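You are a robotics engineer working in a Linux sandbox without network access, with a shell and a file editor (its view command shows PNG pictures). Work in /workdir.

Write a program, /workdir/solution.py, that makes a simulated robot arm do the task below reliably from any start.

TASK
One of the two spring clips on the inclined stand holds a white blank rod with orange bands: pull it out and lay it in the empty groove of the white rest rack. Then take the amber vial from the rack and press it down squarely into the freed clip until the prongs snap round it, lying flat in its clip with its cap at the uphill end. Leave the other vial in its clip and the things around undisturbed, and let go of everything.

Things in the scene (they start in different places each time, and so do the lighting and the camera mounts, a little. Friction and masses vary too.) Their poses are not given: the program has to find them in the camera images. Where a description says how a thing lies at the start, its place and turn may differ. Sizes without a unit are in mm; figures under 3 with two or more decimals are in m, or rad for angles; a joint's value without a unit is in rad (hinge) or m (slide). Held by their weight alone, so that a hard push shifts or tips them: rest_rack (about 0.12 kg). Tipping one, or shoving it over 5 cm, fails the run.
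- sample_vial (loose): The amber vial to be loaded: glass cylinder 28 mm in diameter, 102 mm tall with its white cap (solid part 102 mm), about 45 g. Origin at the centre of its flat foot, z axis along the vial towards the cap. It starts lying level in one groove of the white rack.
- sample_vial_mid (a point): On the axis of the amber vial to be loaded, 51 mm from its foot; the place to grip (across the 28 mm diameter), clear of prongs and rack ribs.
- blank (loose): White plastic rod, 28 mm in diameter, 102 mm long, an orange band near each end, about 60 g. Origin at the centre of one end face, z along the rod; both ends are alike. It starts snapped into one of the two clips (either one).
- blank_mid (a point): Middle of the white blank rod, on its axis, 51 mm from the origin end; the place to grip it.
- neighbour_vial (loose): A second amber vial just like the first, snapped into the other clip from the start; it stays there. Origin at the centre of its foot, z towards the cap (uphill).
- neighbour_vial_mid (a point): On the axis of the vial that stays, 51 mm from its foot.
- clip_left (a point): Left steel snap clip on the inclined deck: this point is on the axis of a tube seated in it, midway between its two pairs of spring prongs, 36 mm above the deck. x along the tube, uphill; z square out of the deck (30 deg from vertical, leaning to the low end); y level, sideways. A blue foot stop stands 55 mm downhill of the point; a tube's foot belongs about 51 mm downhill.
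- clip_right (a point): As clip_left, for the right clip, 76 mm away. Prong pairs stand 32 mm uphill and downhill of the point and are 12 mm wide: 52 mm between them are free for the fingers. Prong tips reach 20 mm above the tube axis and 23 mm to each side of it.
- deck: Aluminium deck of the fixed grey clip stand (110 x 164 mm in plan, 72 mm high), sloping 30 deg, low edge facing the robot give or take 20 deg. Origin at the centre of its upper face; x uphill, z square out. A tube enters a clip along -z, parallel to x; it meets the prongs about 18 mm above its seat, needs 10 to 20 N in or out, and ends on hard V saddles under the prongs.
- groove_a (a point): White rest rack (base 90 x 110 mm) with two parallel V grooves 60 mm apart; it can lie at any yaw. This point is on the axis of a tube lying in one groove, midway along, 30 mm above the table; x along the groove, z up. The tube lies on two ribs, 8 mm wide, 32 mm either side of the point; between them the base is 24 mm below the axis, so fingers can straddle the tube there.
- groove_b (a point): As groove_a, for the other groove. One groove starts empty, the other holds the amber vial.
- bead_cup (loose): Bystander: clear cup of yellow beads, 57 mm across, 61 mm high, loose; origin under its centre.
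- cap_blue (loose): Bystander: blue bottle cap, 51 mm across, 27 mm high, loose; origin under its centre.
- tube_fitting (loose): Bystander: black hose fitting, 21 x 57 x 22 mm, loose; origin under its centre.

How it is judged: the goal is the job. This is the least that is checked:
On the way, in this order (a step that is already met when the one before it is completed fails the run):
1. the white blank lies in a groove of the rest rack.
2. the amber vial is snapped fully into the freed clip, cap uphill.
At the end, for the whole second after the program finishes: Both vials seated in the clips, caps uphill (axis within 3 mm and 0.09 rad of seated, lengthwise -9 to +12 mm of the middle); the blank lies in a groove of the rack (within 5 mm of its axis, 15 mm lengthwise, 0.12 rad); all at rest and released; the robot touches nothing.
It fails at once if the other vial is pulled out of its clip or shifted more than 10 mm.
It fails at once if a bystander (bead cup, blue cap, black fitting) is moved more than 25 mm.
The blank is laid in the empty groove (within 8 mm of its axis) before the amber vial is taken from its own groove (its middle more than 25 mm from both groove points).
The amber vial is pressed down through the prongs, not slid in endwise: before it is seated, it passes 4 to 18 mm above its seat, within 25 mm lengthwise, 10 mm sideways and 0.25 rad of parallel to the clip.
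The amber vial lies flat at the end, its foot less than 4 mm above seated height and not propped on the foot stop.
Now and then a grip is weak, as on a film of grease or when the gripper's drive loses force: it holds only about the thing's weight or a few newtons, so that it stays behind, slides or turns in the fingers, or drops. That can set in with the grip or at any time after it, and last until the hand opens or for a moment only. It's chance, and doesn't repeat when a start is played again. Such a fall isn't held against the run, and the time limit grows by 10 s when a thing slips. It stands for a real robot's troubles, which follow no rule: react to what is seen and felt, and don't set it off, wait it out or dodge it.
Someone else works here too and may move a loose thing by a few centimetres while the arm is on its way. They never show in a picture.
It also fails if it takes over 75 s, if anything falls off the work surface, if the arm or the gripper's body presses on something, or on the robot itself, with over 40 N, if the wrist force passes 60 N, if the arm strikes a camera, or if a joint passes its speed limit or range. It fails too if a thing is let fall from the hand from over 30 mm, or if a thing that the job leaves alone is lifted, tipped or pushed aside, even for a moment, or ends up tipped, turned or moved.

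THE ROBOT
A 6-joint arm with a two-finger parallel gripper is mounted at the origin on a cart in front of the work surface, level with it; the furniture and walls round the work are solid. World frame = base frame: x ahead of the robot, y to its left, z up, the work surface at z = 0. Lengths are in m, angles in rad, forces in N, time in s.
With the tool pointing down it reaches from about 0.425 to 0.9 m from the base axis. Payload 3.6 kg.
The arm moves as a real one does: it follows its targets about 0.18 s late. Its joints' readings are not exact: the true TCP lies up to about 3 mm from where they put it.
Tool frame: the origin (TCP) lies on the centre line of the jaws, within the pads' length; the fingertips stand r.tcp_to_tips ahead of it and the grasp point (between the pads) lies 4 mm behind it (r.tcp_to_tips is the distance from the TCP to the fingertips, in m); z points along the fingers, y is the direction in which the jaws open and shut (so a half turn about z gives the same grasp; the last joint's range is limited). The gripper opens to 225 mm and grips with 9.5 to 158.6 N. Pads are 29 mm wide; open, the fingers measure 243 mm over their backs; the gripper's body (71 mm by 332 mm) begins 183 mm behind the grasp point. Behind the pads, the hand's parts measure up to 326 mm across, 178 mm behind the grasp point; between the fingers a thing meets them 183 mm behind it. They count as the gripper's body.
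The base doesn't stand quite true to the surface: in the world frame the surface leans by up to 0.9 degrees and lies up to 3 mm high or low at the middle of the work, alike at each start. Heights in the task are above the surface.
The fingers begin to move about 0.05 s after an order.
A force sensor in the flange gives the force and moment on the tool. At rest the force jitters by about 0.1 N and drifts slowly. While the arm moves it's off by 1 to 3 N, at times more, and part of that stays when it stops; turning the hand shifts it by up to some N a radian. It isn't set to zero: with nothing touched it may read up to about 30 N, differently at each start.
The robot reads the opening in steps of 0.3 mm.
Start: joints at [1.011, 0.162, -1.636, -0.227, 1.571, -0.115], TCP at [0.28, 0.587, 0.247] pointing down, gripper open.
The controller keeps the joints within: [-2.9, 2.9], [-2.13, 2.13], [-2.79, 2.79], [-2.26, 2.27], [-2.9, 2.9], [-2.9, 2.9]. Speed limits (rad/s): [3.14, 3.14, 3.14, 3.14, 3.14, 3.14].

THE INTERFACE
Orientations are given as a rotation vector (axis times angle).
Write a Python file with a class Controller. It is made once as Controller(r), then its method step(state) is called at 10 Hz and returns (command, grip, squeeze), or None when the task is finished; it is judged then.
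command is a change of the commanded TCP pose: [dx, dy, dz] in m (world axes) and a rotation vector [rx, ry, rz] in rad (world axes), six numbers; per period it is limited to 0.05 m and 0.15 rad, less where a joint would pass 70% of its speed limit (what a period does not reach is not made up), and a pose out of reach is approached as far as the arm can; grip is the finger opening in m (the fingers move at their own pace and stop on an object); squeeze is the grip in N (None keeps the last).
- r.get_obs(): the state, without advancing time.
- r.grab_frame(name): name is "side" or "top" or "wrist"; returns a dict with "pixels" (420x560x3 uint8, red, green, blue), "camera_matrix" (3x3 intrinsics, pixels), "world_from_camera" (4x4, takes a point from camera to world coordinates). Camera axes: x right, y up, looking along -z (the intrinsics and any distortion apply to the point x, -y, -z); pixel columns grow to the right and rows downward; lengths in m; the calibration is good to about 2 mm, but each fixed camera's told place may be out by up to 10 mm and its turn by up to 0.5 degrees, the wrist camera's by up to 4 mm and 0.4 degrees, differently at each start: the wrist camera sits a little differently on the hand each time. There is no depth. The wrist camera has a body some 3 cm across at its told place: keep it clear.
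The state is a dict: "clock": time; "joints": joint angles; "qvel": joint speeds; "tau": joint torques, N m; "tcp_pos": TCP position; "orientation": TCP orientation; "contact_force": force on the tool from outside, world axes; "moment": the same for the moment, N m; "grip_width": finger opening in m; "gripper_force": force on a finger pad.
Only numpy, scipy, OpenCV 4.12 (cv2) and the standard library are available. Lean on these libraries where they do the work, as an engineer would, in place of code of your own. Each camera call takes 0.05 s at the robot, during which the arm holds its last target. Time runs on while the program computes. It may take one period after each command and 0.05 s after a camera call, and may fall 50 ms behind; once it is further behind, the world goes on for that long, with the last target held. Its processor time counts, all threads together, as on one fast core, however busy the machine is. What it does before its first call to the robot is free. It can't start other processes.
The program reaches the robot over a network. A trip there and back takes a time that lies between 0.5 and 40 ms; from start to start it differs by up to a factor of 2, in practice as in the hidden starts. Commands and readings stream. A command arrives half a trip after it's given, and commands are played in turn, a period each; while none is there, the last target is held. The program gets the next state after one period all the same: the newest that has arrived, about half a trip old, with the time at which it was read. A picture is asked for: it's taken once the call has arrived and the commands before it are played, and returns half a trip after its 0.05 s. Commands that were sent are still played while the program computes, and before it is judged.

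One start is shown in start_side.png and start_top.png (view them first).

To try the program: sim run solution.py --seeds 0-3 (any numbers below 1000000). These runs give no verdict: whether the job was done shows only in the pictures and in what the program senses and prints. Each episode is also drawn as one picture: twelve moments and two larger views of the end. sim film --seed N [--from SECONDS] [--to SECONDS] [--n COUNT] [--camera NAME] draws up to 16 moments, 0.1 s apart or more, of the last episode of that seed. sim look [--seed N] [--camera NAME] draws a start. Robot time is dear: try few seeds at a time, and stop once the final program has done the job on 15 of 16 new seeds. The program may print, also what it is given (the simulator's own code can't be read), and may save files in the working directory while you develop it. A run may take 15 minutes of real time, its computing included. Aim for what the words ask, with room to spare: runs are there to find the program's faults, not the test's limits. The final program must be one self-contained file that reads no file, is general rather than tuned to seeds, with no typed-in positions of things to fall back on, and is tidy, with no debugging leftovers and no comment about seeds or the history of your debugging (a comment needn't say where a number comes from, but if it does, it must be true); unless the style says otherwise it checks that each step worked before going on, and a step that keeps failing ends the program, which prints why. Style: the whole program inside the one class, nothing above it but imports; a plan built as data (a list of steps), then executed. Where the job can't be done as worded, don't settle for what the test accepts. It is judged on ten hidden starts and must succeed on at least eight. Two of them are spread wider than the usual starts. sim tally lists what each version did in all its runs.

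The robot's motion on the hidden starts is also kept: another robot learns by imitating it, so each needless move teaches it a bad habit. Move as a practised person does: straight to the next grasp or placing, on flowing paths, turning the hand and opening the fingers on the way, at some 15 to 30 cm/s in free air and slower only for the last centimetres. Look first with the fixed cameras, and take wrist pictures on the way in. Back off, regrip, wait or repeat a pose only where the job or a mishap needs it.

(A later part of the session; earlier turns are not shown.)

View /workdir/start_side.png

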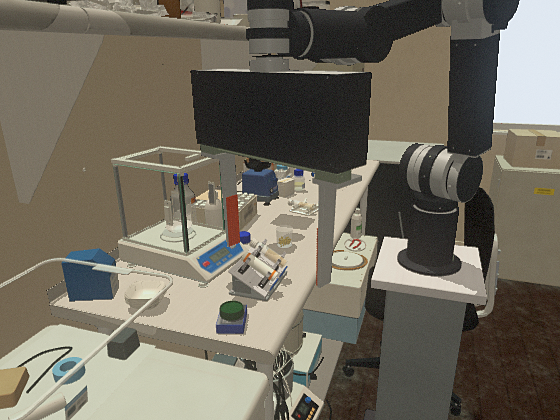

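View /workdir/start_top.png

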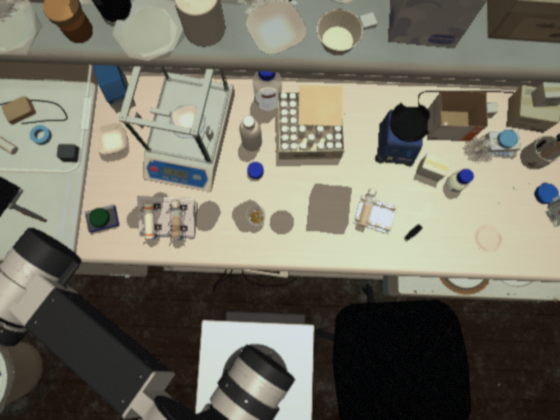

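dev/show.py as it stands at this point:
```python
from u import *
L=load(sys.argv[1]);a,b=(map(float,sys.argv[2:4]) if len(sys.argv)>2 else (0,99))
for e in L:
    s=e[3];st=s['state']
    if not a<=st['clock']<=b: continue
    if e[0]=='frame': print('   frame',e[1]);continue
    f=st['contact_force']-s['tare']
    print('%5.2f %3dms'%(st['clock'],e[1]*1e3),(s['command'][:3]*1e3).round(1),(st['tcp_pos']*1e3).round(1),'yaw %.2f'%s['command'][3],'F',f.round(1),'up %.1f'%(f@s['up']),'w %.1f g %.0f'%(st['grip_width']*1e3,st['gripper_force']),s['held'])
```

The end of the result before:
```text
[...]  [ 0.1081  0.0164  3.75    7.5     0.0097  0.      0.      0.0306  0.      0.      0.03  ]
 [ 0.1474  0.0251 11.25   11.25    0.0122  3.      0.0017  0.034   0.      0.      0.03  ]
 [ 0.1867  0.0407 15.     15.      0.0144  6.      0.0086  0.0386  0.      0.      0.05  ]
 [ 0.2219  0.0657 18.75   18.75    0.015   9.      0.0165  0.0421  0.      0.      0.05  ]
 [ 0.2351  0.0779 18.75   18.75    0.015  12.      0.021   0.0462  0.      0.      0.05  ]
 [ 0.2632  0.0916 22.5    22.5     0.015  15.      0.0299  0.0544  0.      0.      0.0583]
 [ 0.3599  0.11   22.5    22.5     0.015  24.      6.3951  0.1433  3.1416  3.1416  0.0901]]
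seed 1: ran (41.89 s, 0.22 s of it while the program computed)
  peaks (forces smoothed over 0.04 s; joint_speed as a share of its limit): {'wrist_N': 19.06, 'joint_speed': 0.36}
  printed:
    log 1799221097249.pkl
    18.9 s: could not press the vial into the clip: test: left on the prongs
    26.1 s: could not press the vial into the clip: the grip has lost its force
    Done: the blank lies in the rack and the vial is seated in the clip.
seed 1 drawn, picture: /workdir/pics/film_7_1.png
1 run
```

```bash
cd /workdir/dev; python3 show.py 1 16.5 26.5 | cut -c1-150; echo; python3 show.py 1 36.5 41; python3 fr.py 1 | cut -c1-170 | tail -n +9; python3 -c "
import cv2;i=cv2.imread('m.png');cv2.imwrite('m.png',i[864:2592])"
```

View /workdir/dev/m.png

```text
16.52   0ms [ 535.2 -252.    87.9] [ 533.2 -252.6   92.8] yaw 0.30 F [ 0.6  0.8 -1.2] up -1.4 w 27.4 g 50 vial
16.62   1ms [ 536.1 -251.7   86.3] [ 533.9 -252.3   91.3] yaw 0.30 F [ 0.8  1.  -0.6] up -1.0 w 27.4 g 50 vial
16.73   0ms [ 536.9 -251.5   84.8] [ 534.8 -251.9   89.6] yaw 0.30 F [ 0.6  1.4 -0.7] up -1.1 w 27.4 g 50 vial
16.82   0ms [ 537.5 -251.3   83.7] [ 535.6 -251.7   88. ] yaw 0.30 F [ 0.6  1.1 -1.2] up -1.5 w 27.4 g 50 vial
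16.93   0ms [ 537.8 -251.2   83.2] [ 536.4 -251.4   86.5] yaw 0.30 F [ 1.   0.4 -0.3] up -0.8 w 27.4 g 50 vial
17.02   0ms [ 537.8 -251.2   83.1] [ 537.2 -251.4   85.4] yaw 0.30 F [-1.7  1.4  2.9] up 3.1 w 27.4 g 50 vial
17.12   0ms [ 537.8 -251.2   83.1] [ 537.7 -251.3   84.6] yaw 0.30 F [-2.9  1.2  4.6] up 5.2 w 27.4 g 50 vial
17.23   0ms [ 537.8 -251.2   83.1] [ 538.  -251.2   84.2] yaw 0.30 F [-3.3  1.2  4.8] up 5.6 w 27.4 g 50 vial
17.32   0ms [ 537.8 -251.2   83.1] [ 538.2 -251.2   84.1] yaw 0.30 F [-3.5  1.1  5.2] up 6.0 w 27.4 g 50 vial
17.43   0ms [ 537.8 -251.2   83.1] [ 538.2 -251.2   84. ] yaw 0.30 F [-3.4  1.1  5.2] up 6.0 w 27.4 g 50 None
17.52   0ms [ 537.8 -251.2   83.1] [ 538.2 -251.1   83.9] yaw 0.30 F [ 0.6  0.9 -0. ] up -0.4 w 29.6 g 0 None
17.62   0ms [ 537.8 -251.2   83.1] [ 538.1 -250.9   83.6] yaw 0.30 F [ 0.3  1.1 -0.1] up -0.4 w 41.0 g 0 None
17.73   0ms [ 537.8 -251.2   83.1] [ 538.1 -250.9   83.6] yaw 0.30 F [ 0.7  1.3 -0.2] up -0.7 w 50.4 g 0 None
   frame wrist
17.82   5ms [ 537.8 -251.2   83.1] [ 538.1 -250.9   83.6] yaw 0.30 F [ 0.7  1.2 -0.4] up -0.8 w 51.8 g 0 None
17.99  22ms [ 537.8 -251.2   83.1] [ 538.1 -250.8   83.6] yaw 0.30 F [ 0.8  1.2 -0.4] up -0.9 w 52.1 g 0 None
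18.09   0ms [ 537.8 -251.2   83.1] [ 538.1 -250.9   83.6] yaw 0.30 F [ 0.9  1.  -0.1] up -0.6 w 52.1 g 0 None
18.19   0ms [ 537.8 -251.2   83.1] [ 538.1 -250.9   83.6] yaw 0.30 F [ 0.7  1.1 -0.1] up -0.6 w 52.1 g 0 None
   frame wrist
18.29   6ms [ 537.8 -251.2   83.1] [ 538.1 -250.9   83.6] yaw 0.30 F [ 0.7  1.1 -0.3] up -0.8 w 52.1 g 0 None
18.46  14ms [ 537.8 -251.2   83.1] [ 538.1 -250.8   83.6] yaw 0.30 F [ 0.7  1.  -0. ] up -0.5 w 52.1 g 0 None
18.56   0ms [ 537.8 -251.2   83.1] [ 538.  -251.    83.5] yaw 0.30 F [ 0.5  0.9 -0.4] up -0.7 w 52.1 g 0 None
18.66   0ms [ 537.8 -251.2   83.1] [ 537.9 -251.    83.5] yaw 0.30 F [ 0.9  1.1 -0.2] up -0.8 w 52.1 g 0 None
   frame wrist
18.76   9ms [ 537.8 -251.2   83.1] [ 537.9 -251.    83.5] yaw 0.30 F [ 0.9  0.9 -0.3] up -0.8 w 52.1 g 0 None
18.92  16ms [ 537.8 -251.2   83.1] [ 537.9 -251.1   83.5] yaw 0.30 F [ 0.8  1.  -0.3] up -0.8 w 52.1 g 0 None
19.02   0ms [ 536.9 -251.4   84.7] [ 537.9 -251.    83.5] yaw 0.30 F [ 1.2  1.2 -0.5] up -1.2 w 49.9 g 0 None
19.12   0ms [ 533.7 -252.4   90.6] [ 537.9 -251.    83.5] yaw 0.30 F [ 0.8  1.2 -0.4] up -0.9 w 46.5 g 0 None
19.22   0ms [ 528.1 -254.1  100.7] [ 537.7 -250.8   83.3] yaw 0.30 F [ 0.9  0.3 -1.2] up -1.5 w 46.0 g 0 None
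19.32   0ms [ 522.5 -255.9  110.8] [ 535.1 -249.2   84.7] yaw 0.30 F [ 2.7  0.9 -2.3] up -3.4 w 46.0 g 0 None
19.42   1ms [ 519.3 -256.8  116.7] [ 529.8 -249.4   90.5] yaw 0.30 F [ 1.8  1.  -0.9] up -1.8 w 46.0 g 0 None
19.52   0ms [ 518.4 -257.1  118.3] [ 523.3 -249.8   97.5] yaw 0.30 F [ 0.4  1.8 -1.1] up -1.4 w 46.0 g 0 None
   frame wrist
19.62   8ms [ 518.4 -257.1  118.3] [ 518.8 -251.4  104.8] yaw 0.30 F [-0.2  0.9  0.5] up 0.4 w 46.0 g 0 None
   frame top
19.78 225ms [ 517.5 -257.4  119.9] [ 517.2 -253.7  113.4] yaw 0.30 F [ 1.5 -0.2  0.2] up -0.6 w 46.0 g 0 None
19.95   0ms [ 514.3 -258.4  125.7] [ 517.7 -255.7  116.9] yaw 0.30 F [ 1.1  1.1 -1. ] up -1.5 w 46.0 g 0 None
20.05   0ms [ 508.8 -260.   135.7] [ 517.3 -256.4  118.7] yaw 0.30 F [ 0.9  1.3 -1.8] up -2.2 w 46.0 g 0 None
20.15   2ms [ 502.8 -260.3  145.8] [ 515.5 -257.3  122.6] yaw 0.30 F [ 1.2  1.5 -1.7] up -1.7 w 46.0 g 0 None
20.25   1ms [ 497.3 -255.2  152.2] [ 511.8 -258.6  129.7] yaw 0.30 F [ 1.9  1.6 -1.5] up -1.5 w 46.0 g 0 None
20.35   0ms [ 491.5 -242.2  155.1] [ 507.  -259.3  138.7] yaw 0.30 F [ 1.2 -0.4 -0.9] up -0.9 w 46.0 g 0 None
20.45   0ms [ 483.8 -221.8  157.2] [ 502.7 -256.2  147.3] yaw 0.30 F [ 2.6  0.8 -1.5] up -1.5 w 46.0 g 0 None
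20.55   2ms [ 474.4 -196.7  159.8] [ 497.  -250.3  153.8] yaw 0.30 F [-0.1 -1.9 -1.1] up -1.1 w 46.0 g 0 None
20.65   1ms [ 464.5 -170.2  162.5] [ 492.8 -238.3  160.9] yaw 0.30 F [ 1.1 -2.2  0.4] up 0.4 w 46.0 g 0 None
20.75   0ms [ 454.6 -143.7  165.2] [ 485.5 -217.7  164.4] yaw 0.30 F [ 1.  -0.6 -1.4] up -1.4 w 46.0 g 0 None
20.85   1ms [ 444.7 -117.2  167.9] [ 476.9 -192.9  167.1] yaw 0.30 F [ 0.8 -0.7 -0.3] up -0.3 w 46.0 g 0 None
20.95   0ms [434.7 -90.7 170.6] [ 467.6 -166.6  169.7] yaw 0.30 F [ 1.3 -0.9 -0.8] up -0.8 w 46.0 g 0 None
21.05   0ms [424.8 -64.2 173.3] [ 456.7 -138.8  170.4] yaw 0.30 F [2.4 0.5 1.3] up 1.3 w 46.0 g 0 None
21.15   0ms [415.4 -39.1 175.8] [ 444.2 -110.5  169.4] yaw 0.30 F [ 1.3  1.7 -2.7] up -2.7 w 46.0 g 0 None
21.25   0ms [407.8 -18.6 177.9] [434.2 -83.8 171.6] yaw 0.30 F [ 0.9  0.1 -1.2] up -1.2 w 46.0 g 0 None
21.35   2ms [402.8  -5.4 179.2] [424.6 -58.1 174.1] yaw 0.30 F [1.2 2.  0.3] up 0.3 w 46.0 g 0 None
21.45   0ms [400.5   0.7 179.9] [415.8 -35.4 176.4] yaw 0.30 F [2.4 1.8 1.5] up 1.5 w 46.0 g 0 None
21.55   1ms [400.    2.1 180. ] [408.8 -17.8 178.2] yaw 0.30 F [1.1 3.9 1.1] up 1.1 w 46.0 g 0 None
   frame wrist
21.65  10ms [400.    2.1 180. ] [404.2  -6.7 179.4] yaw 0.30 F [2.7 3.5 1. ] up 1.0 w 46.0 g 0 None
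   frame wrist
21.81 125ms [400.    2.1 180. ] [401.    0.2 180.2] yaw 0.30 F [2.5 1.9 1.3] up 1.3 w 46.0 g 0 None
21.98 166ms [399.2   1.1 180.5] [400.3   1.9 180.5] yaw 0.30 F [2.  1.  0.4] up 0.4 w 46.0 g 0 None
22.07   0ms [395.7  -3.4 182.4] [400.2   2.1 180.5] yaw 0.30 F [2.5 1.3 0.7] up 0.7 w 46.0 g 0 None
22.18   0ms [388.2 -13.3 186.6] [399.5   2.1 180.6] yaw 0.30 F [ 3.   1.2 -0. ] up -0.0 w 46.0 g 0 None
22.27   0ms [376.8 -28.4 192.9] [397.3   0.4 181.8] yaw 0.30 F [4.4 2.9 0.4] up 0.4 w 46.0 g 0 None
22.38   0ms [363.8 -47.1 199.7] [392.2  -6.4 184.7] yaw 0.30 F [ 3.4  2.6 -0.1] up -0.1 w 46.0 g 0 None
22.48   0ms [351.6 -66.7 205.4] [384.2 -18.2 189.7] yaw 0.30 F [4.1 2.8 0.8] up 0.8 w 46.0 g 0 None
22.57   0ms [341.6 -86.4 209. ] [373.5 -34.  195.8] yaw 0.30 F [4.1 3.6 1.1] up 1.1 w 46.0 g 0 None
22.68   0ms [ 334.3 -106.1  210.2] [361.9 -52.1 201.8] yaw 0.30 F [3.2 0.9 1.7] up 1.7 w 46.0 g 0 None
22.77   0ms [ 329.9 -125.8  208.6] [351.2 -71.2 206.5] yaw 0.30 F [2.7 1.8 2.6] up 2.6 w 46.0 g 0 None
22.88   0ms [ 328.8 -145.4  204. ] [342.2 -90.6 209.3] yaw 0.30 F [1.7 2.  1.9] up 1.9 w 46.0 g 0 None
22.98   0ms [ 330.9 -165.1  196.4] [ 335.6 -109.9  209.8] yaw 0.30 F [2.9 1.2 1.8] up 1.8 w 46.0 g 0 None
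23.07   0ms [ 336.3 -184.8  185.7] [ 331.4 -128.8  209.3] yaw 0.30 F [ 0.4  3.3 -0.3] up -0.3 w 46.0 g 0 None
23.18   1ms [ 344.6 -204.5  172.3] [ 333.4 -149.9  207.9] yaw 0.29 F [3.1 1.3 3.2] up 3.2 w 46.0 g 0 None
23.27   0ms [ 355.6 -224.1  156.3] [ 336.8 -170.   200.3] yaw 0.29 F [0.6 2.4 2.1] up 2.1 w 46.0 g 0 None
   frame wrist
23.38   4ms [ 368.8 -243.8  138.4] [ 343.  -190.   189.4] yaw 0.29 F [0.3 1.4 2.1] up 2.1 w 46.0 g 0 None
23.54  28ms [ 382.3 -261.7  120. ] [ 355.4 -217.8  169.5] yaw 0.29 F [0.7 3.  0.9] up 0.9 w 46.0 g 0 None
23.64   1ms [ 393.4 -275.5  104.3] [ 364.8 -233.   157.3] yaw 0.30 F [-0.4  2.3  1.3] up 1.3 w 46.0 g 0 None
23.74   0ms [ 400.9 -284.6   93.9] [ 376.7 -250.1  141.7] yaw 0.30 F [ 2.2 -0.3  1.5] up 1.5 w 46.0 g 0 None
23.84   0ms [ 404.6 -289.1   86.7] [ 387.4 -264.8  124.4] yaw 0.30 F [ 2.6 -0.4  0.5] up 0.5 w 46.0 g 0 None
23.94   0ms [ 405.5 -290.2   76.6] [ 394.8 -275.   108.6] yaw 0.30 F [ 3.7  0.7 -0.3] up -0.3 w 46.0 g 0 None
24.04   9ms [ 405.5 -290.2   61.1] [ 400.2 -281.9   97. ] yaw 0.30 F [ 2.8  2.  -0.8] up -0.8 w 46.0 g 0 None
   frame wrist
24.14   6ms [ 405.5 -290.2   43.1] [ 406.2 -288.7   89.9] yaw 0.30 F [2.2 1.1 3.8] up 3.8 w 46.0 g 0 None
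24.31  26ms [ 405.  -290.2   27.5] [ 409.5 -292.3   73.1] yaw 0.30 F [ 0.4 -0.6  0.6] up 0.6 w 46.0 g 0 None
24.41   0ms [ 404.  -290.3   17.5] [ 410.3 -293.1   61. ] yaw 0.30 F [ 0.1  0.3 -0.4] up -0.4 w 46.0 g 0 None
24.51   0ms [ 403.4 -290.4   12.1] [ 410.1 -293.2   46.3] yaw 0.30 F [ 1.1 -0.3 -2.1] up -2.1 w 46.0 g 0 None
24.61   0ms [ 403.4 -290.4    9.1] [ 409.3 -293.2   33.6] yaw 0.30 F [-0.2  0.4 -2.2] up -2.2 w 46.0 g 0 None
24.71   1ms [ 403.4 -290.4    8.1] [ 408.7 -293.2   24.7] yaw 0.30 F [-0.5  1.1 -2.1] up -2.1 w 46.0 g 0 None
24.81   0ms [ 403.4 -290.4    8.1] [ 407.8 -293.    18.6] yaw 0.30 F [ 0.5  0.3 -1.4] up -1.4 w 46.0 g 0 None
24.91   0ms [ 403.4 -290.4    8.1] [ 406.3 -292.    13.8] yaw 0.30 F [-0.3  0.1 -2. ] up -2.0 w 46.0 g 0 None
25.01   0ms [ 403.4 -290.4    8.1] [ 405.1 -291.2   11.2] yaw 0.30 F [ 0.2 -0.2 -1.3] up -1.3 w 46.0 g 0 None
25.11   0ms [ 403.4 -290.4    8.1] [ 404.5 -290.7    9.9] yaw 0.30 F [ 0.1  0.1 -0.6] up -0.6 w 46.0 g 0 None
25.21   0ms [ 403.4 -290.4    8.1] [ 404.3 -290.8    9.5] yaw 0.30 F [ 0.8 -1.4  0.6] up 0.6 w 43.8 g 0 None
25.31   0ms [ 403.4 -290.4    8.1] [ 404.3 -291.1    9.4] yaw 0.30 F [ 0.9 -2.   1.3] up 1.3 w 32.4 g 1 None
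   frame wrist
25.41  18ms [ 403.4 -290.4    9.1] [ 404.3 -291.1    9.4] yaw 0.30 F [ 1.7 -2.7  3.5] up 3.5 w 27.4 g 50 vial
25.57  44ms [ 403.4 -290.4   12.1] [ 404.2 -291.     9.4] yaw 0.30 F [-0.5  0.9 11.6] up 11.6 w 27.7 g 25 vial
25.68   1ms [ 403.4 -290.4   17.5] [ 404.2 -291.1    9.4] yaw 0.30 F [-0.5  1.1 11.4] up 11.4 w 27.7 g 19 vial
25.77   0ms [ 403.4 -290.4   27.5] [ 403.6 -290.5    9.4] yaw 0.30 F [-0.1  0.1  6.8] up 6.8 w 27.7 g 18 vial
25.88   0ms [ 403.4 -290.4   43.1] [ 400.4 -287.3   10.1] yaw 0.30 F [-0.5  1.7 -4.3] up -4.3 w 27.7 g 19 vial
   frame wrist
25.98   7ms [ 403.4 -290.4   61.1] [ 399.4 -286.4   16.7] yaw 0.30 F [-0.6  0.6 -3.9] up -3.9 w 27.7 g 19 vial
26.13  23ms [ 403.4 -290.4   73.8] [ 400.3 -287.2   33.5] yaw 0.30 F [-0.8 -0.5 -3.3] up -3.3 w 27.7 g 19 vial
26.23  10ms [ 402.9 -289.    85.2] [ 400.2 -287.2   45.3] yaw 0.30 F [ 0.4 -0.3 -2.9] up -2.9 w 27.7 g 19 vial
26.33   0ms [ 400.7 -283.3   91.1] [ 400.5 -287.4   58.6] yaw 0.29 F [ 0.4  0.3 -1.9] up -1.9 w 27.7 g 19 vial
26.43   0ms [ 395.8 -270.9   96.4] [ 400.1 -287.1   70.8] yaw 0.27 F [ 0.1 -0.9 -1.9] up -1.9 w 27.7 g 19 vial

36.52   0ms [ 531.9 -253.    94.3] [ 529.8 -258.4  108.1] yaw 0.30 F [ 1.3  0.5 -1.9] up -2.3 w 27.4 g 50 vial
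36.62   0ms [ 532.3 -252.9   93.7] [ 532.4 -256.8  102.6] yaw 0.30 F [ 0.7  0.8 -1. ] up -1.3 w 27.4 g 50 vial
36.72   0ms [ 532.9 -252.6   92.4] [ 532.7 -255.3   98.9] yaw 0.30 F [ 1.   0.7 -0.7] up -1.2 w 27.4 g 50 vial
36.82   0ms [ 534.  -252.3   90.5] [ 532.9 -254.1   96.6] yaw 0.30 F [ 0.3  0.6 -1.1] up -1.2 w 27.4 g 50 vial
36.92   1ms [ 535.3 -251.9   88.1] [ 533.2 -253.3   94.8] yaw 0.30 F [-0.   0.2 -0.1] up -0.1 w 27.4 g 50 vial
37.02   0ms [ 536.7 -251.5   85.6] [ 533.9 -252.6   92.9] yaw 0.30 F [0.5 0.3 0.4] up 0.1 w 27.4 g 50 vial
37.12   0ms [ 538.1 -251.    83.1] [ 534.8 -252.1   90.6] yaw 0.30 F [ 0.3  0.7 -0.8] up -0.9 w 27.4 g 50 vial
37.22   0ms [ 539.5 -250.6   80.6] [ 536.  -251.7   88.1] yaw 0.30 F [-2.1  1.   3.5] up 3.9 w 27.4 g 50 vial
37.32   0ms [ 540.8 -250.1   78.1] [ 537.5 -251.5   86. ] yaw 0.30 F [-4.5  1.8  7.2] up 8.2 w 27.4 g 50 vial
37.42   0ms [ 542.2 -249.7   75.6] [ 539.  -251.1   83.6] yaw 0.30 F [-3.5  1.9  7.4] up 7.8 w 27.4 g 50 vial
37.52   0ms [ 543.5 -249.3   73.2] [ 540.3 -250.5   81. ] yaw 0.30 F [-1.7  0.7  4.8] up 4.8 w 27.4 g 50 vial
37.62   0ms [ 544.6 -248.9   71.3] [ 541.6 -250.    78.3] yaw 0.30 F [0.9 0.5 1.5] up 0.8 w 27.4 g 50 vial
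37.72   0ms [ 545.3 -248.7   70. ] [ 542.7 -249.4   75.5] yaw 0.30 F [ 2.9 -0.4 -2.1] up -3.1 w 27.7 g 10 vial
37.82   0ms [ 545.6 -248.7   69.4] [ 543.7 -249.    73.2] yaw 0.30 F [ 2.7 -1.4 -2.7] up -3.4 w 27.7 g 10 vial
37.92   0ms [ 544.4 -249.    71.6] [ 544.7 -249.2   71.8] yaw 0.30 F [-2.4 -2.3  5. ] up 5.8 w 27.7 g 10 vial
38.02   0ms [ 544.4 -249.    71.6] [ 545.2 -249.1   71.2] yaw 0.30 F [-12.3   4.1  13.8] up 17.2 w 27.7 g 10 vial
38.12   0ms [ 544.5 -249.    71.5] [ 545.3 -249.1   71.1] yaw 0.30 F [ 2.6  1.9 -0.7] up -2.1 w 28.0 g 7 vial
38.22   0ms [ 544.6 -249.    71.4] [ 545.3 -249.1   71.1] yaw 0.30 F [0.2 1.9 0.3] up -0.1 w 28.0 g 2 vial
38.32   0ms [ 544.6 -249.    71.2] [ 545.3 -249.1   71.1] yaw 0.30 F [0.1 1.8 0.3] up -0.1 w 28.0 g 2 vial
38.42   0ms [ 544.7 -248.9   71. ] [ 545.  -248.9   70.8] yaw 0.30 F [ 2.2 -3.4  0.6] up -0.0 w 28.3 g 2 vial
38.52   0ms [ 544.8 -248.9   70.8] [ 544.8 -248.7   70.4] yaw 0.30 F [ 2.4 -3.8  0.4] up -0.2 w 28.8 g 2 vial
38.62   0ms [ 544.9 -248.9   70.7] [ 544.7 -248.6   70.5] yaw 0.30 F [ 2.  -3.6 -0.3] up -0.7 w 28.8 g 2 vial
38.72   0ms [ 545.  -248.8   70.5] [ 544.8 -248.9   71. ] yaw 0.30 F [  0.4 -10.6   4. ] up 4.9 w 27.7 g 7 vial
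38.82   0ms [ 545.1 -248.8   70.3] [ 544.8 -248.8   71. ] yaw 0.30 F [ 1.8 -8.2  1.5] up 1.6 w 27.7 g 9 vial
38.92   0ms [ 545.2 -248.8   70.2] [ 544.8 -248.9   71. ] yaw 0.30 F [ 1.8 -8.   1.3] up 1.4 w 27.7 g 9 vial
39.02   0ms [ 545.3 -248.8   70. ] [ 544.8 -248.8   71. ] yaw 0.30 F [ 1.8 -8.   1.2] up 1.4 w 27.7 g 9 vial
39.12   0ms [ 545.3 -248.7   69.9] [ 544.8 -248.8   71. ] yaw 0.30 F [ 1.8 -8.   1.5] up 1.6 w 27.7 g 9 vial
39.22   2ms [ 545.4 -248.7   69.9] [ 544.8 -248.8   71. ] yaw 0.30 F [ 1.6 -7.9  1.4] up 1.6 w 27.7 g 9 vial
39.32   0ms [ 545.4 -248.7   69.9] [ 544.8 -248.8   71. ] yaw 0.30 F [ 1.9 -8.2  1.4] up 1.5 w 27.7 g 9 vial
39.42   0ms [ 545.4 -248.7   69.9] [ 544.8 -248.8   71. ] yaw 0.30 F [ 1.7 -8.   1.5] up 1.6 w 27.7 g 9 vial
39.52   0ms [ 545.4 -248.7   69.9] [ 544.8 -248.8   71. ] yaw 0.30 F [ 1.9 -8.2  1.4] up 1.5 w 27.7 g 9 vial
39.62   0ms [ 545.4 -248.7   69.9] [ 544.8 -248.8   71. ] yaw 0.30 F [ 2.  -8.2  1.3] up 1.4 w 27.7 g 9 vial
39.72   0ms [ 545.4 -248.7   69.9] [ 544.8 -248.8   70.9] yaw 0.30 F [ 1.9 -8.1  1.4] up 1.5 w 27.7 g 9 None
39.82   2ms [ 544.1 -249.1   72.1] [ 544.8 -248.7   70.9] yaw 0.30 F [0.1 0.5 1.3] up 1.0 w 29.9 g 0 None
39.92   0ms [ 539.7 -250.5   80.2] [ 544.6 -248.5   70.7] yaw 0.30 F [-0.   0.8  0.4] up 0.2 w 41.3 g 0 None
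40.02   0ms [ 532.  -252.8   94.2] [ 544.6 -248.5   71.5] yaw 0.30 F [ 0.9  0.1 -1.5] up -1.7 w 50.4 g 0 None
40.12   0ms [ 524.3 -255.2  108.1] [ 541.8 -248.    75.3] yaw 0.30 F [ 0.   1.7 -2.1] up -2.1 w 51.8 g 0 None
40.22   0ms [ 519.8 -256.6  116.2] [ 535.5 -248.3   83.6] yaw 0.30 F [ 1.7  2.5 -1.2] up -2.2 w 52.1 g 0 None
40.32   0ms [ 518.6 -256.9  118.4] [ 527.3 -248.6   93.7] yaw 0.30 F [ 0.7  1.4 -0.2] up -0.7 w 52.1 g 0 None
   frame wrist
40.42  10ms [ 518.6 -256.9  118.4] [ 521.5 -250.1  103.8] yaw 0.30 F [0.9 0.6 1.8] up 1.0 w 52.1 g 0 None
40.58  32ms [ 518.6 -256.9  118.4] [ 517.6 -252.3  113.1] yaw 0.30 F [ 0.9  0.5 -0.4] up -0.9 w 52.1 g 0 None
15.56 clip [ 0.5443 -0.2492  0.0742  0.2968] rack [0.4161 0.2309 0.0247 5.7277] vial [0.4319 0.2564 0.0247 5.7277] blank [0.4002 0.2055 0.0245 5.6965]
17.82 clip [ 0.5443 -0.2492  0.0742  0.2968] rack [0.4161 0.2309 0.0247 5.7277] vial [ 0.5464 -0.2485  0.0754  0.2968] blank [0.4002 0.2055 0.0245 5.6965]
18.29 clip [ 0.5443 -0.2492  0.0742  0.2968] rack [0.4161 0.2309 0.0247 5.7277] vial [ 0.5464 -0.2485  0.0754  0.2968] blank [0.4002 0.2055 0.0245 5.6965]
18.76 clip [ 0.5443 -0.2492  0.0742  0.2968] rack [0.4161 0.2309 0.0247 5.7277] vial [ 0.5464 -0.2485  0.0754  0.2968] blank [0.4002 0.2055 0.0245 5.6965]
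19.62 clip [ 0.5443 -0.2492  0.0742  0.2968] rack [0.4161 0.2309 0.0247 5.7277] vial [ 0.5464 -0.2485  0.0754  0.2968] blank [0.4002 0.2055 0.0245 5.6965]
21.65 clip [ 0.5443 -0.2492  0.0742  0.2968] rack [0.4161 0.2309 0.0247 5.7277] vial [ 0.5464 -0.2485  0.0754  0.2968] blank [0.4002 0.2055 0.0245 5.6965]
21.81 clip [ 0.5443 -0.2492  0.0742  0.2968] rack [0.4106 0.2319 0.0245 5.7371] vial [ 0.4104 -0.2921  0.0111  6.5773] blank [0.3957 0.2058 0.0245 5.7371]
23.38 clip [ 0.5443 -0.2492  0.0742  0.2968] rack [0.4106 0.2319 0.0245 5.7371] vial [ 0.4084 -0.2893  0.0111  6.5792] blank [0.3957 0.2058 0.0245 5.7371]
24.14 clip [ 0.5443 -0.2492  0.0742  0.2968] rack [0.4106 0.2319 0.0245 5.7371] vial [ 0.4063 -0.2895  0.0111  6.5823] blank [0.3957 0.2058 0.0245 5.7371]
25.41 clip [ 0.5443 -0.2492  0.0742  0.2968] rack [0.4106 0.2319 0.0245 5.7371] vial [ 0.4063 -0.2895  0.0111  6.5823] blank [0.3957 0.2058 0.0245 5.7371]
25.98 clip [ 0.5443 -0.2492  0.0742  0.2968] rack [0.4106 0.2319 0.0245 5.7371] vial [ 0.4063 -0.2895  0.0111  6.5823] blank [0.3957 0.2058 0.0245 5.7371]
28.33 clip [ 0.5443 -0.2492  0.0742  0.2968] rack [0.4133 0.2318 0.0245 5.7277] vial [ 0.4063 -0.2895  0.0111  6.5823] blank [0.3981 0.2058 0.0245 5.7277]
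29.10 clip [ 0.5443 -0.2492  0.0742  0.2968] rack [0.4153 0.2303 0.0245 5.7277] vial [ 0.4063 -0.2895  0.0111  6.5823] blank [0.4002 0.2043 0.0245 5.7277]
30.57 clip [ 0.5443 -0.2492  0.0742  0.2968] rack [0.4153 0.2301 0.0245 5.7277] vial [0.433  0.2544 0.0245 5.7277] blank [0.4002 0.2042 0.0245 5.7277]
30.82 clip [ 0.5443 -0.2492  0.0742  0.2968] rack [0.4153 0.2301 0.0245 5.7277] vial [0.433  0.2544 0.0245 5.7277] blank [0.4002 0.2042 0.0245 5.7277]
30.99 clip [ 0.5443 -0.2492  0.0742  0.2968] rack [0.4151 0.2297 0.0245 5.7308] vial [0.4338 0.2534 0.0276 5.7308] blank [0.4    0.2038 0.0245 5.7308]
31.56 clip [ 0.5443 -0.2492  0.0742  0.2968] rack [0.4149 0.2302 0.0276 5.7246] vial [0.4338 0.2538 0.0276 5.7246] blank [0.4    0.2038 0.0245 5.7308]
32.73 clip [ 0.5443 -0.2492  0.0742  0.2968] rack [0.4149 0.2302 0.0276 5.7246] vial [0.4338 0.2538 0.0276 5.7246] blank [0.4    0.2038 0.0245 5.7308]
33.29 clip [ 0.5443 -0.2492  0.0742  0.2968] rack [0.4149 0.2302 0.0276 5.7246] vial [0.4338 0.2538 0.0276 5.7246] blank [0.4    0.2038 0.0245 5.7308]
36.15 clip [ 0.5443 -0.2492  0.0742  0.2968] rack [0.4149 0.2302 0.0276 5.7246] vial [0.4338 0.2538 0.0276 5.7246] blank [0.4    0.2038 0.0245 5.7308]
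40.42 clip [ 0.5443 -0.2492  0.0742  0.2968] rack [0.4149 0.2302 0.0276 5.7246] vial [ 0.5455 -0.248   0.0754  0.2968] blank [0.4    0.2038 0.0245 5.7308]
```

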